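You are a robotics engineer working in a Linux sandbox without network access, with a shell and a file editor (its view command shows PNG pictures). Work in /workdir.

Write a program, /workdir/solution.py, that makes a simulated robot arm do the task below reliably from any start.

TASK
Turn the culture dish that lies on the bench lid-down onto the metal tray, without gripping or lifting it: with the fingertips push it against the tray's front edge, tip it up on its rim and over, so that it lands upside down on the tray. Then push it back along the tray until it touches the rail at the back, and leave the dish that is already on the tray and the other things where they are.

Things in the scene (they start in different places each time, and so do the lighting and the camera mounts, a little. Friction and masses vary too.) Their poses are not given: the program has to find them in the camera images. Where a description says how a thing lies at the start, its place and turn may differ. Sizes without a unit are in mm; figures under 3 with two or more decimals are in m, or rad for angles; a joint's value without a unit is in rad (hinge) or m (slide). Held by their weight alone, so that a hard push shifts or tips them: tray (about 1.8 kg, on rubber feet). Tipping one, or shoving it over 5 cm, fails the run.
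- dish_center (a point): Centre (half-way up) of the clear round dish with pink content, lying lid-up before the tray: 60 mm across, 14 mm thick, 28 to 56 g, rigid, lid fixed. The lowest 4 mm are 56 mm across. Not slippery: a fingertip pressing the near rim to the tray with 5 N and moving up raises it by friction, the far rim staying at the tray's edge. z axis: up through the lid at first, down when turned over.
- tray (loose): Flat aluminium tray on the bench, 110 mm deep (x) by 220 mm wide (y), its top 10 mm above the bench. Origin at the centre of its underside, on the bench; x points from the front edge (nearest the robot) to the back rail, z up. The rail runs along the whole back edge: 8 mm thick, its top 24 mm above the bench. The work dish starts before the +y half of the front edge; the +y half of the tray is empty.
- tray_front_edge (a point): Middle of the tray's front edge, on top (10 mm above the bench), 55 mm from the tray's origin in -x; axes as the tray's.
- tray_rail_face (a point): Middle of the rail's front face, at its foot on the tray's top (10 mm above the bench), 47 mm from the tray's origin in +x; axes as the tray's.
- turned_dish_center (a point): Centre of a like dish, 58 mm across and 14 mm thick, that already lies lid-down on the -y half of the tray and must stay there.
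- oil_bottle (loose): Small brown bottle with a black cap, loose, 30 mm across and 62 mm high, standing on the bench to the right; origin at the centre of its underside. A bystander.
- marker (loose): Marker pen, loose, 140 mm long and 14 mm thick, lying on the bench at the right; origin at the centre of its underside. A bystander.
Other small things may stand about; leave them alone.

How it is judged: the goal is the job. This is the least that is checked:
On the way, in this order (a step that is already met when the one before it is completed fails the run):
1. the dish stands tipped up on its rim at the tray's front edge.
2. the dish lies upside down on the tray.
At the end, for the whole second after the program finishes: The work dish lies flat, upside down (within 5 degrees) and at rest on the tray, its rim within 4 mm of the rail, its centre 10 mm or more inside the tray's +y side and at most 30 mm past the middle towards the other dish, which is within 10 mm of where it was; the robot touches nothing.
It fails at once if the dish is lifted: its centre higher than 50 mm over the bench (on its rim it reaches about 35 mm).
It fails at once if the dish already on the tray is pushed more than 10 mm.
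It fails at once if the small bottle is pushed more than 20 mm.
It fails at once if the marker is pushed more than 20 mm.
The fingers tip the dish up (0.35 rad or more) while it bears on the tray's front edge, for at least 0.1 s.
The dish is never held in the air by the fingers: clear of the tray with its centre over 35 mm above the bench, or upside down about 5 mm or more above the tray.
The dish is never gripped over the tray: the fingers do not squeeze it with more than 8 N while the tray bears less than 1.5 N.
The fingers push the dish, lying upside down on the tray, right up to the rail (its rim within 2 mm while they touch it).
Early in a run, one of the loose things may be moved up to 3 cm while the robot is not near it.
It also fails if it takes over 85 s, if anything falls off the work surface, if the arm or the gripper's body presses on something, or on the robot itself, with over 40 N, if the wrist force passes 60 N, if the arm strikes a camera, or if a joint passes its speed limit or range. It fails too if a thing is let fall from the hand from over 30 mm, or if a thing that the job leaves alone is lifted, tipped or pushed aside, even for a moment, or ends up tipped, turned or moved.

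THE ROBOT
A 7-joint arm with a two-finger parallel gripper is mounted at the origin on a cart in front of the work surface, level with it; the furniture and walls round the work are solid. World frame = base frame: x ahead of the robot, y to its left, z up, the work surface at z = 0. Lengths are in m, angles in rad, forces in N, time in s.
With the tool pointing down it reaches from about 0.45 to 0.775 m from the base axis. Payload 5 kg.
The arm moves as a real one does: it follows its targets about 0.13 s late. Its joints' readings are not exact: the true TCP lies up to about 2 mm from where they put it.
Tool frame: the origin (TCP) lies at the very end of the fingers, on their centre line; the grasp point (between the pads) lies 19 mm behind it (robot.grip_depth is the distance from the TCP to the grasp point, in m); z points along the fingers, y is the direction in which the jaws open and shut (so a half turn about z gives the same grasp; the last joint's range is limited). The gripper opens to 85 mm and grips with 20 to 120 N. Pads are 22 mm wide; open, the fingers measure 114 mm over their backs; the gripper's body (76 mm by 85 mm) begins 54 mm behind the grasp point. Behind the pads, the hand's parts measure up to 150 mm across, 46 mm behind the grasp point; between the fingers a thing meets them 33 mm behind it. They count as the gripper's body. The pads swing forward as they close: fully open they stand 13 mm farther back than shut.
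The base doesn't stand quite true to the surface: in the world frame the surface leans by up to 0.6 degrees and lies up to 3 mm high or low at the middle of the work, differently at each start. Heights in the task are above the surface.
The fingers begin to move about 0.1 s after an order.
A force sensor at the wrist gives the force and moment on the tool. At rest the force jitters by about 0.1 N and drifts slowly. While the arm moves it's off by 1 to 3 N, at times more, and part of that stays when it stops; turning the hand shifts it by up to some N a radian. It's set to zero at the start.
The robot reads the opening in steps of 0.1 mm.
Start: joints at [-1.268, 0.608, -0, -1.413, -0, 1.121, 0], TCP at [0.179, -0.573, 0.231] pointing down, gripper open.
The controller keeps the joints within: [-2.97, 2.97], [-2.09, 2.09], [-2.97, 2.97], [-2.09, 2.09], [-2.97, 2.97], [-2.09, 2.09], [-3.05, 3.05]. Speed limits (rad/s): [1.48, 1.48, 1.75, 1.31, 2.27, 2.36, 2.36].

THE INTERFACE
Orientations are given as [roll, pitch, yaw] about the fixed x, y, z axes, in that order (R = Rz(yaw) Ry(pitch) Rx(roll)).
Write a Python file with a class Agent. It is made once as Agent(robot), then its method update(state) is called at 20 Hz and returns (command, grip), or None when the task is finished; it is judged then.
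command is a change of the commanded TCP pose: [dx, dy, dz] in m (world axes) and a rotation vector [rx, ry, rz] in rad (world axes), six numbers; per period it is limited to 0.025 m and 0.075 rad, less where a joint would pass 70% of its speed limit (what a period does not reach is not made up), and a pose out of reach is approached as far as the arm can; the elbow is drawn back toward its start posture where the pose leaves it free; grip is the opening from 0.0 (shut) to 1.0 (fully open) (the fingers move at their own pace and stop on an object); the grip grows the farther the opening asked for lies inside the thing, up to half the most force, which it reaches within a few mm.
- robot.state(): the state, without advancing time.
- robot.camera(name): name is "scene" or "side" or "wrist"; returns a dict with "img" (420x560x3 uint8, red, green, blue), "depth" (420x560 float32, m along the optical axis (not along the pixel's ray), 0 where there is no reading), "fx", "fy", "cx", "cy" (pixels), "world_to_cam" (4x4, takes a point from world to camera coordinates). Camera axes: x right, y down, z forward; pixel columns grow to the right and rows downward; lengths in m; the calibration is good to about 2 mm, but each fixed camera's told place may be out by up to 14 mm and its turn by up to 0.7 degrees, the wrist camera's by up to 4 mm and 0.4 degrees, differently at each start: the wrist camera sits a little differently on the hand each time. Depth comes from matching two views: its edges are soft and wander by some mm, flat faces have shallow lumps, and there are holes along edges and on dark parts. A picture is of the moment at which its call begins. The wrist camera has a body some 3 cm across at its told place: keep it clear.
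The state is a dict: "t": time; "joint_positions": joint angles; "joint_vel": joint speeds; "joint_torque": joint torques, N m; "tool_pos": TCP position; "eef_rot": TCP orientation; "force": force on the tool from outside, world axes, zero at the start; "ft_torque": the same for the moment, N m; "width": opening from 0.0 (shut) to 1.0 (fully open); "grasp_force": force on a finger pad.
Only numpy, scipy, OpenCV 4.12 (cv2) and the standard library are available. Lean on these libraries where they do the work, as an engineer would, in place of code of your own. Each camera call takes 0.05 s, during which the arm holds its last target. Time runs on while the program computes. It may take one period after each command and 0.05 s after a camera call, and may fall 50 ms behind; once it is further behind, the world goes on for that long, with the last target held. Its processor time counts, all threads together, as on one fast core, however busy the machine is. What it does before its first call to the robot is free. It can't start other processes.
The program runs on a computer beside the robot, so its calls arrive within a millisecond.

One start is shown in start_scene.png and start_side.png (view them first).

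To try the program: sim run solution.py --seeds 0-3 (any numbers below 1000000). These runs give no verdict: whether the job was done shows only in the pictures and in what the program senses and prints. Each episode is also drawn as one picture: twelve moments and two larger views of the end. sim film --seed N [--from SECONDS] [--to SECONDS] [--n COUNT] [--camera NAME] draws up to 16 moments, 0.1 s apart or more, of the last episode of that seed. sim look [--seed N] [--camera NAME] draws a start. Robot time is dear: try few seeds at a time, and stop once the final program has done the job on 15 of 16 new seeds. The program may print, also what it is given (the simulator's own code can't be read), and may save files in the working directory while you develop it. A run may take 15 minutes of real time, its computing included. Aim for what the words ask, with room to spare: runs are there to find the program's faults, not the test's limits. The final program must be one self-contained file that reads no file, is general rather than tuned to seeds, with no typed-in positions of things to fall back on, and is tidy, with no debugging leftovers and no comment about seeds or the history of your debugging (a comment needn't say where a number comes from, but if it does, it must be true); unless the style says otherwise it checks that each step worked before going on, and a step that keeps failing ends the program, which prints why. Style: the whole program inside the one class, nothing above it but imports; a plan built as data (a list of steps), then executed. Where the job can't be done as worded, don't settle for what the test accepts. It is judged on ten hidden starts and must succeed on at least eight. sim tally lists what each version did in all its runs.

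View /workdir/start_scene.png

View /workdir/start_side.png

```bash
cd /workdir; ls -la; sim --help; sim run --help; sim look --help; sim film --help; python3 -V; nproc
```

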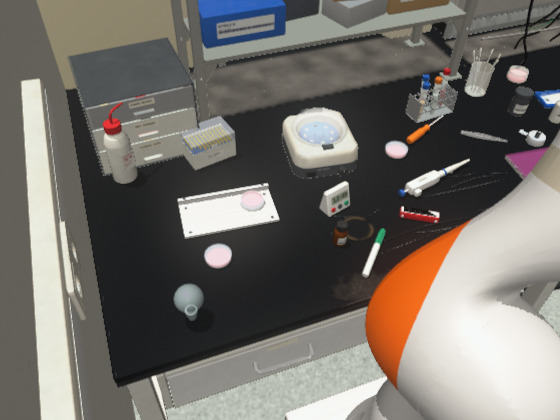

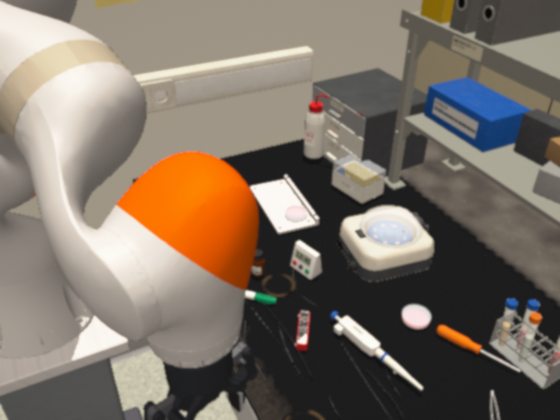

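```text
total 556
drwxr-xr-x  3 agent agent   4096 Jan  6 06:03 .
drwxr-xr-x 23 root  root    4096 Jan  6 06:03 ..
drwxr-xr-x  2 agent agent   4096 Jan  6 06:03 pics
-rw-r--r--  1 agent agent 294005 Jan  1  1970 start_scene.png
-rw-r--r--  1 agent agent 260263 Jan  1  1970 start_side.png
usage: sim [-h] {run,look,film,tally} ...

positional arguments:
  {run,look,film,tally}

options:
  -h, --help            show this help message and exit
usage: sim run [-h] [--seeds SEEDS] [--film] program

positional arguments:
  program

options:
  -h, --help     show this help message and exit
  --seeds SEEDS
  --film
usage: sim look [-h] [--seed SEED] [--camera CAMERA]

options:
  -h, --help       show this help message and exit
  --seed SEED
  --camera CAMERA
usage: sim film [-h] [--seed SEED] [--from START] [--to STOP] [--n N]
                [--camera CAMERA]

options:
  -h, --help       show this help message and exit
  --seed SEED
  --from START
  --to STOP
  --n N
  --camera CAMERA
Python 3.13.15
4
```

```bash
cd /workdir; cat > cap.py <<'E'
import numpy as np, pickle, time
class Agent:
    def __init__(s, robot):
        s.r=robot
        print([a for a in dir(robot) if not a.startswith('_')], robot.grip_depth)
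    def update(s, st):
        print(st)
        d={n:s.r.camera(n) for n in ('scene','side','wrist')}
        for n in d: print(n,{k:v for k,v in d[n].items() if k not in('img','depth')}, np.linalg.inv(d[n]['world_to_cam']))
        d['st']=st
        pickle.dump(d,open('cap_%d.pkl'%int(time.time()*10),'wb'))
        return None
E
sim run cap.py --seeds 0-3; ls . pics; sim look --seed 1 --camera wrist
```

```text
seed 0: ran (1.45 s)
  peaks (forces smoothed over 0.04 s; joint_speed as a share of its limit): {'wrist_N': 0.02, 'joint_speed': 0.0}
  printed:
    ['MotionError', 'camera', 'grip_depth', 'state'] 0.0187
    {'t': 0.0, 'joint_positions': array([-1.26802112e+00,  6.07788444e-01,  4.07120444e-05, -1.41319144e+00,
           -8.85652066e-08,  1.12054374e+00,  4.00754393e-05]), 'joint_vel': array([-0.00250659, -0.00134806, -0.00221139, -0.00045372,  0.00135602,
            0.00443207,  0.00020653]), 'joint_torque': array([-8.35187808e-02, -5.80537827e+01, -5.05116518e-01,  2.39851924e+01,
           -6.45715869e-01, -2.36405558e-02,  7.97077175e-03]), 'tool_pos': array([ 0.17892714, -0.57271027,  0.23133111]), 'eef_rot': array([-3.14156948e+00, -6.90333684e-05, -1.26802774e+00]), 'force': array([0., 0., 0.]), 'ft_torque': array([-0.00176151, -0.00113941, -0.00264959]), 'grasp_force': 0.0, 'width': 1.0003278688524588}
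    scene {'fx': 521.9370396734631, 'fy': 521.9370396734631, 'cx': 274.2669783208116, 'cy': 206.11372522269394, 'world_to_cam': array([[-0.38618608, -0.92195741, -0.02923761,  0.21002561],
           [-0.67286042,  0.30324364, -0.6747608 ,  0.40168535],
           [ 0.63096684, -0.2409104 , -0.73745713,  0.84940263],
           [ 0.        ,  0.        ,  0.        ,  1.        ]])} [[-0.38618608 -0.67286042  0.63096684 -0.18455775]
     [-0.92195741  0.30324364 -0.2409104   0.27645606]
     [-0.02923761 -0.6747608  -0.73745713  0.9035802 ]
     [ 0.          0.          0.          1.        ]]
    side {'fx': 562.881528399631, 'fy': 562.881528399631, 'cx': 284.1908242886875, 'cy': 211.19462978634726, 'world_to_cam': array([[ 0.87732167, -0.4790284 , -0.02895663, -0.49170813],
           [-0.30173831, -0.50369013, -0.80947529,  0.20834834],
           [ 0.37317648,  0.71890754, -0.58643948,  1.15763193],
           [ 0.        ,  0.        ,  0.        ,  1.        ]])} [[ 0.87732167 -0.30173831  0.37317648  0.06225186]
     [-0.4790284  -0.50369013  0.71890754 -0.96282947]
     [-0.02895663 -0.80947529 -0.58643948  0.83329569]
     [ 0.          0.          0.          1.        ]]
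    wrist {'fx': 455.97802077248576, 'fy': 455.97802077248576, 'cx': 289.16885669401995, 'cy': 210.2921160005043, 'world_to_cam': array([[-9.54463656e-01, -2.98326582e-01, -6.15860899e-04,
             6.91606659e-03],
           [-2.87981752e-01,  9.20823629e-01,  2.62964551e-01,
             5.44139711e-01],
           [-7.78822164e-02,  2.51167463e-01, -9.64805299e-01,
             5.35319942e-01],
           [ 0.00000000e+00,  0.00000000e+00,  0.00000000e+00,
             1.00000000e+00]])} [[-9.54463656e-01 -2.87981752e-01 -7.78822164e-02  2.04995345e-01]
     [-2.98326582e-01  9.20823629e-01  2.51167463e-01 -6.33448409e-01]
     [-6.15860899e-04  2.62964551e-01 -9.64805299e-01  3.73394321e-01]
     [ 0.00000000e+00  0.00000000e+00  0.00000000e+00  1.00000000e+00]]
seed 1: ran (1.45 s)
  peaks (forces smoothed over 0.04 s; joint_speed as a share of its limit): {'wrist_N': 0.06, 'joint_speed': 0.0}
  printed:
    ['MotionError', 'camera', 'grip_depth', 'state'] 0.0187
    {'t': 0.0, 'joint_positions': array([-1.26799545e+00,  6.07811934e-01,  4.76137873e-06, -1.41321708e+00,
            7.12900781e-06,  1.12061163e+00, -1.06881315e-05]), 'joint_vel': array([-0.00230393, -0.0002118 ,  0.00278847,  0.00210477,  0.00149169,
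            0.00216922,  0.0012609 ]), 'joint_torque': array([ 4.74152634e-01, -5.81628057e+01, -2.37576132e-01,  2.39455303e+01,
           -6.12863575e-01, -1.10028953e-02,  7.81942665e-03]), 'tool_pos': array([ 0.17891369, -0.57267729,  0.23130778]), 'eef_rot': array([-3.14158352e+00,  4.79887416e-05, -1.26798396e+00]), 'force': array([0., 0., 0.]), 'ft_torque': array([ 0.00261464, -0.00598218,  0.00176989]), 'grasp_force': 0.0, 'width': 1.0003278688524588}
    scene {'fx': 521.9370396734631, 'fy': 521.9370396734631, 'cx': 274.2669783208116, 'cy': 206.11372522269394, 'world_to_cam': array([[-0.34144315, -0.93988908, -0.00500872,  0.23517688],
           [-0.6864761 ,  0.25301611, -0.68171359,  0.42881756],
           [ 0.64200245, -0.22932807, -0.73160201,  0.82916587],
           [ 0.        ,  0.        ,  0.        ,  1.        ]])} [[-0.34144315 -0.6864761   0.64200245 -0.15765398]
     [-0.93988908  0.25301611 -0.22932807  0.30269344]
     [-0.00500872 -0.68171359 -0.73160201  0.90012811]
     [ 0.          0.          0.          1.        ]]
    side {'fx': 562.881528399631, 'fy': 562.881528399631, 'cx': 284.1908242886875, 'cy': 211.19462978634726, 'world_to_cam': array([[ 0.88295951, -0.4691171 , -0.01765374, -0.50892944],
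           [-0.30391526, -0.5425509 , -0.78311815,  0.18619885],
           [ 0.35779606,  0.69682686, -0.62162232,  1.17076218],
           [ 0.        ,  0.        ,  0.        ,  1.        ]])} [[ 0.88295951 -0.30391526  0.35779606  0.08705866]
     [-0.4691171  -0.5425509   0.69682686 -0.95354368]
     [-0.01765374 -0.78311815 -0.62162232  0.86460309]
     [ 0.          0.          0.          1.        ]]
    wrist {'fx': 455.97802077248576, 'fy': 455.97802077248576, 'cx': 289.16885669401995, 'cy': 210.2921160005043, 'world_to_cam': array([[-9.54463657e-01, -2.98326580e-01, -6.15726730e-04,
             6.91811621e-03],
           [-2.87981722e-01,  9.20823661e-01,  2.62964470e-01,
             5.44140414e-01],
           [-7.78823153e-02,  2.51167348e-01, -9.64805321e-01,
             5.35318181e-01],
           [ 0.00000000e+00,  0.00000000e+00,  0.00000000e+00,
             1.00000000e+00]])} [[-9.54463657e-01 -2.87981722e-01 -7.78823153e-02  2.04997403e-01]
     [-2.98326580e-01  9.20823661e-01  2.51167348e-01 -6.33447958e-01]
     [-6.15726730e-04  2.62964470e-01 -9.64805321e-01  3.73392494e-01]
     [ 0.00000000e+00  0.00000000e+00  0.00000000e+00  1.00000000e+00]]
seed 2: ran (1.45 s)
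  peaks (forces smoothed over 0.04 s; joint_speed as a share of its limit): {'wrist_N': 0.02, 'joint_speed': 0.0}
  printed:
    ['MotionError', 'camera', 'grip_depth', 'state'] 0.0187
    {'t': 0.0, 'joint_positions': array([-1.26796096e+00,  6.07812794e-01,  2.14416774e-05, -1.41319394e+00,
           -2.07101189e-05,  1.12063225e+00,  6.46829653e-06]), 'joint_vel': array([ 0.00162271,  0.00074374,  0.00138234, -0.00190398,  0.00114438,
            0.00077832,  0.0002674 ]), 'joint_torque': array([-2.15304881e-01, -5.80277997e+01, -5.76416844e-01,  2.39948788e+01,
           -6.49105331e-01, -2.49622930e-02, -1.48463789e-03]), 'tool_pos': array([ 0.17893669, -0.572675  ,  0.2313156 ]), 'eef_rot': array([ 3.14158625e+00,  4.63283156e-05, -1.26794081e+00]), 'force': array([0., 0., 0.]), 'ft_torque': array([ 0.00065849,  0.00343538, -0.00187104]), 'grasp_force': 0.0, 'width': 1.0003278688524588}
    scene {'fx': 521.9370396734631, 'fy': 521.9370396734631, 'cx': 274.2669783208116, 'cy': 206.11372522269394, 'world_to_cam': array([[-0.35159843, -0.93605782, -0.01320259,  0.20722721],
           [-0.68326593,  0.26623536, -0.67990176,  0.40468544],
           [ 0.63994235, -0.23003151, -0.73318435,  0.84835401],
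           [ 0.        ,  0.        ,  0.        ,  1.        ]])} [[-0.35159843 -0.68326593  0.63994235 -0.19352912]
     [-0.93605782  0.26623536 -0.23003151  0.28138323]
     [-0.01320259 -0.67990176 -0.73318435  0.89988216]
     [ 0.          0.          0.          1.        ]]
    side {'fx': 562.881528399631, 'fy': 562.881528399631, 'cx': 284.1908242886875, 'cy': 211.19462978634726, 'world_to_cam': array([[ 0.88571716, -0.4639944 , -0.0146395 , -0.50895089],
           [-0.27718074, -0.50328607, -0.81845829,  0.23496488],
           [ 0.37239221,  0.72898033, -0.57437942,  1.15525604],
           [ 0.        ,  0.        ,  0.        ,  1.        ]])} [[ 0.88571716 -0.27718074  0.37239221  0.08570593]
     [-0.4639944  -0.50328607  0.72898033 -0.96005475]
     [-0.0146395  -0.81845829 -0.57437942  0.84841347]
     [ 0.          0.          0.          1.        ]]
    wrist {'fx': 455.97802077248576, 'fy': 455.97802077248576, 'cx': 289.16885669401995, 'cy': 210.2921160005043, 'world_to_cam': array([[-9.54463620e-01, -2.98326697e-01, -6.15807195e-04,
             6.91747040e-03],
           [-2.87981856e-01,  9.20823621e-01,  2.62964464e-01,
             5.44141494e-01],
           [-7.78822702e-02,  2.51167356e-01, -9.64805323e-01,
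             5.35317788e-01],
           [ 0.00000000e+00,  0.00000000e+00,  0.00000000e+00,
             1.00000000e+00]])} [[-9.54463620e-01 -2.87981856e-01 -7.78822702e-02  2.04997116e-01]
     [-2.98326697e-01  9.20823621e-01  2.51167356e-01 -6.33449028e-01]
     [-6.15807195e-04  2.62964464e-01 -9.64805323e-01  3.73391835e-01]
     [ 0.00000000e+00  0.00000000e+00  0.00000000e+00  1.00000000e+00]]
seed 3: ran (1.45 s)
  peaks (forces smoothed over 0.04 s; joint_speed as a share of its limit): {'wrist_N': 0.02, 'joint_speed': 0.0}
  printed:
    ['MotionError', 'camera', 'grip_depth', 'state'] 0.0187
    {'t': 0.0, 'joint_positions': array([-1.26798580e+00,  6.07808166e-01, -4.30468765e-06, -1.41319684e+00,
            4.16889184e-05,  1.12059798e+00,  1.44757698e-05]), 'joint_vel': array([ 2.70320265e-04,  1.37432907e-03, -2.30169463e-04, -1.49730541e-03,
            3.32868768e-05, -1.15665166e-03,  1.79620379e-04]), 'joint_torque': array([-5.89155134e-01, -5.82447589e+01, -7.57738399e-01,  2.38953927e+01,
           -6.63433960e-01, -2.29572427e-03,  9.70800687e-03]), 'tool_pos': array([ 0.17892743, -0.57268783,  0.23131733]), 'eef_rot': array([-3.14155758e+00,  1.03327441e-05, -1.26802195e+00]), 'force': array([0., 0., 0.]), 'ft_torque': array([-0.00174016, -0.00241913, -0.00369928]), 'grasp_force': 0.0, 'width': 1.0003278688524588}
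    scene {'fx': 521.9370396734631, 'fy': 521.9370396734631, 'cx': 274.2669783208116, 'cy': 206.11372522269394, 'world_to_cam': array([[-0.31853111, -0.94781549,  0.01355461,  0.2106859 ],
           [-0.68843443,  0.22148429, -0.69065385,  0.4225821 ],
           [ 0.65161028, -0.2293262 , -0.72305846,  0.83907716],
           [ 0.        ,  0.        ,  0.        ,  1.        ]])} [[-0.31853111 -0.68843443  0.65161028 -0.18872123]
     [-0.94781549  0.22148429 -0.2293262   0.29851844]
     [ 0.01355461 -0.69065385 -0.72305846  0.89570402]
     [ 0.          0.          0.          1.        ]]
    side {'fx': 562.881528399631, 'fy': 562.881528399631, 'cx': 284.1908242886875, 'cy': 211.19462978634726, 'world_to_cam': array([[ 0.88948178, -0.45546621,  0.0370499 , -0.5137141 ],
           [-0.24396583, -0.54186581, -0.80427739,  0.17435812],
           [ 0.38639725,  0.70635117, -0.59309796,  1.15518919],
           [ 0.        ,  0.        ,  0.        ,  1.        ]])} [[ 0.88948178 -0.24396583  0.38639725  0.05311483]
     [-0.45546621 -0.54186581  0.70635117 -0.95546995]
     [ 0.0370499  -0.80427739 -0.59309796  0.8444057 ]
     [ 0.          0.          0.          1.        ]]
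    wrist {'fx': 455.97802077248576, 'fy': 455.97802077248576, 'cx': 289.16885669401995, 'cy': 210.2921160005043, 'world_to_cam': array([[-9.54463625e-01, -2.98326684e-01, -6.15665816e-04,
             6.91612555e-03],
           [-2.87981811e-01,  9.20823648e-01,  2.62964419e-01,
             5.44141064e-01],
           [-7.78823835e-02,  2.51167273e-01, -9.64805335e-01,
             5.35318907e-01],
           [ 0.00000000e+00,  0.00000000e+00,  0.00000000e+00,
             1.00000000e+00]])} [[-9.54463625e-01 -2.87981811e-01 -7.78823835e-02  2.04995832e-01]
     [-2.98326684e-01  9.20823648e-01  2.51167273e-01 -6.33449285e-01]
     [-6.15665816e-04  2.62964419e-01 -9.64805335e-01  3.73393057e-01]
     [ 0.00000000e+00  0.00000000e+00  0.00000000e+00  1.00000000e+00]]
4 run
.:
cap.py
cap_17992154680.pkl
cap_17992154682.pkl
cap_17992154683.pkl
cap_17992154684.pkl
pics
start_scene.png
start_side.png

pics:
picture: /workdir/pics/look_1.png
```

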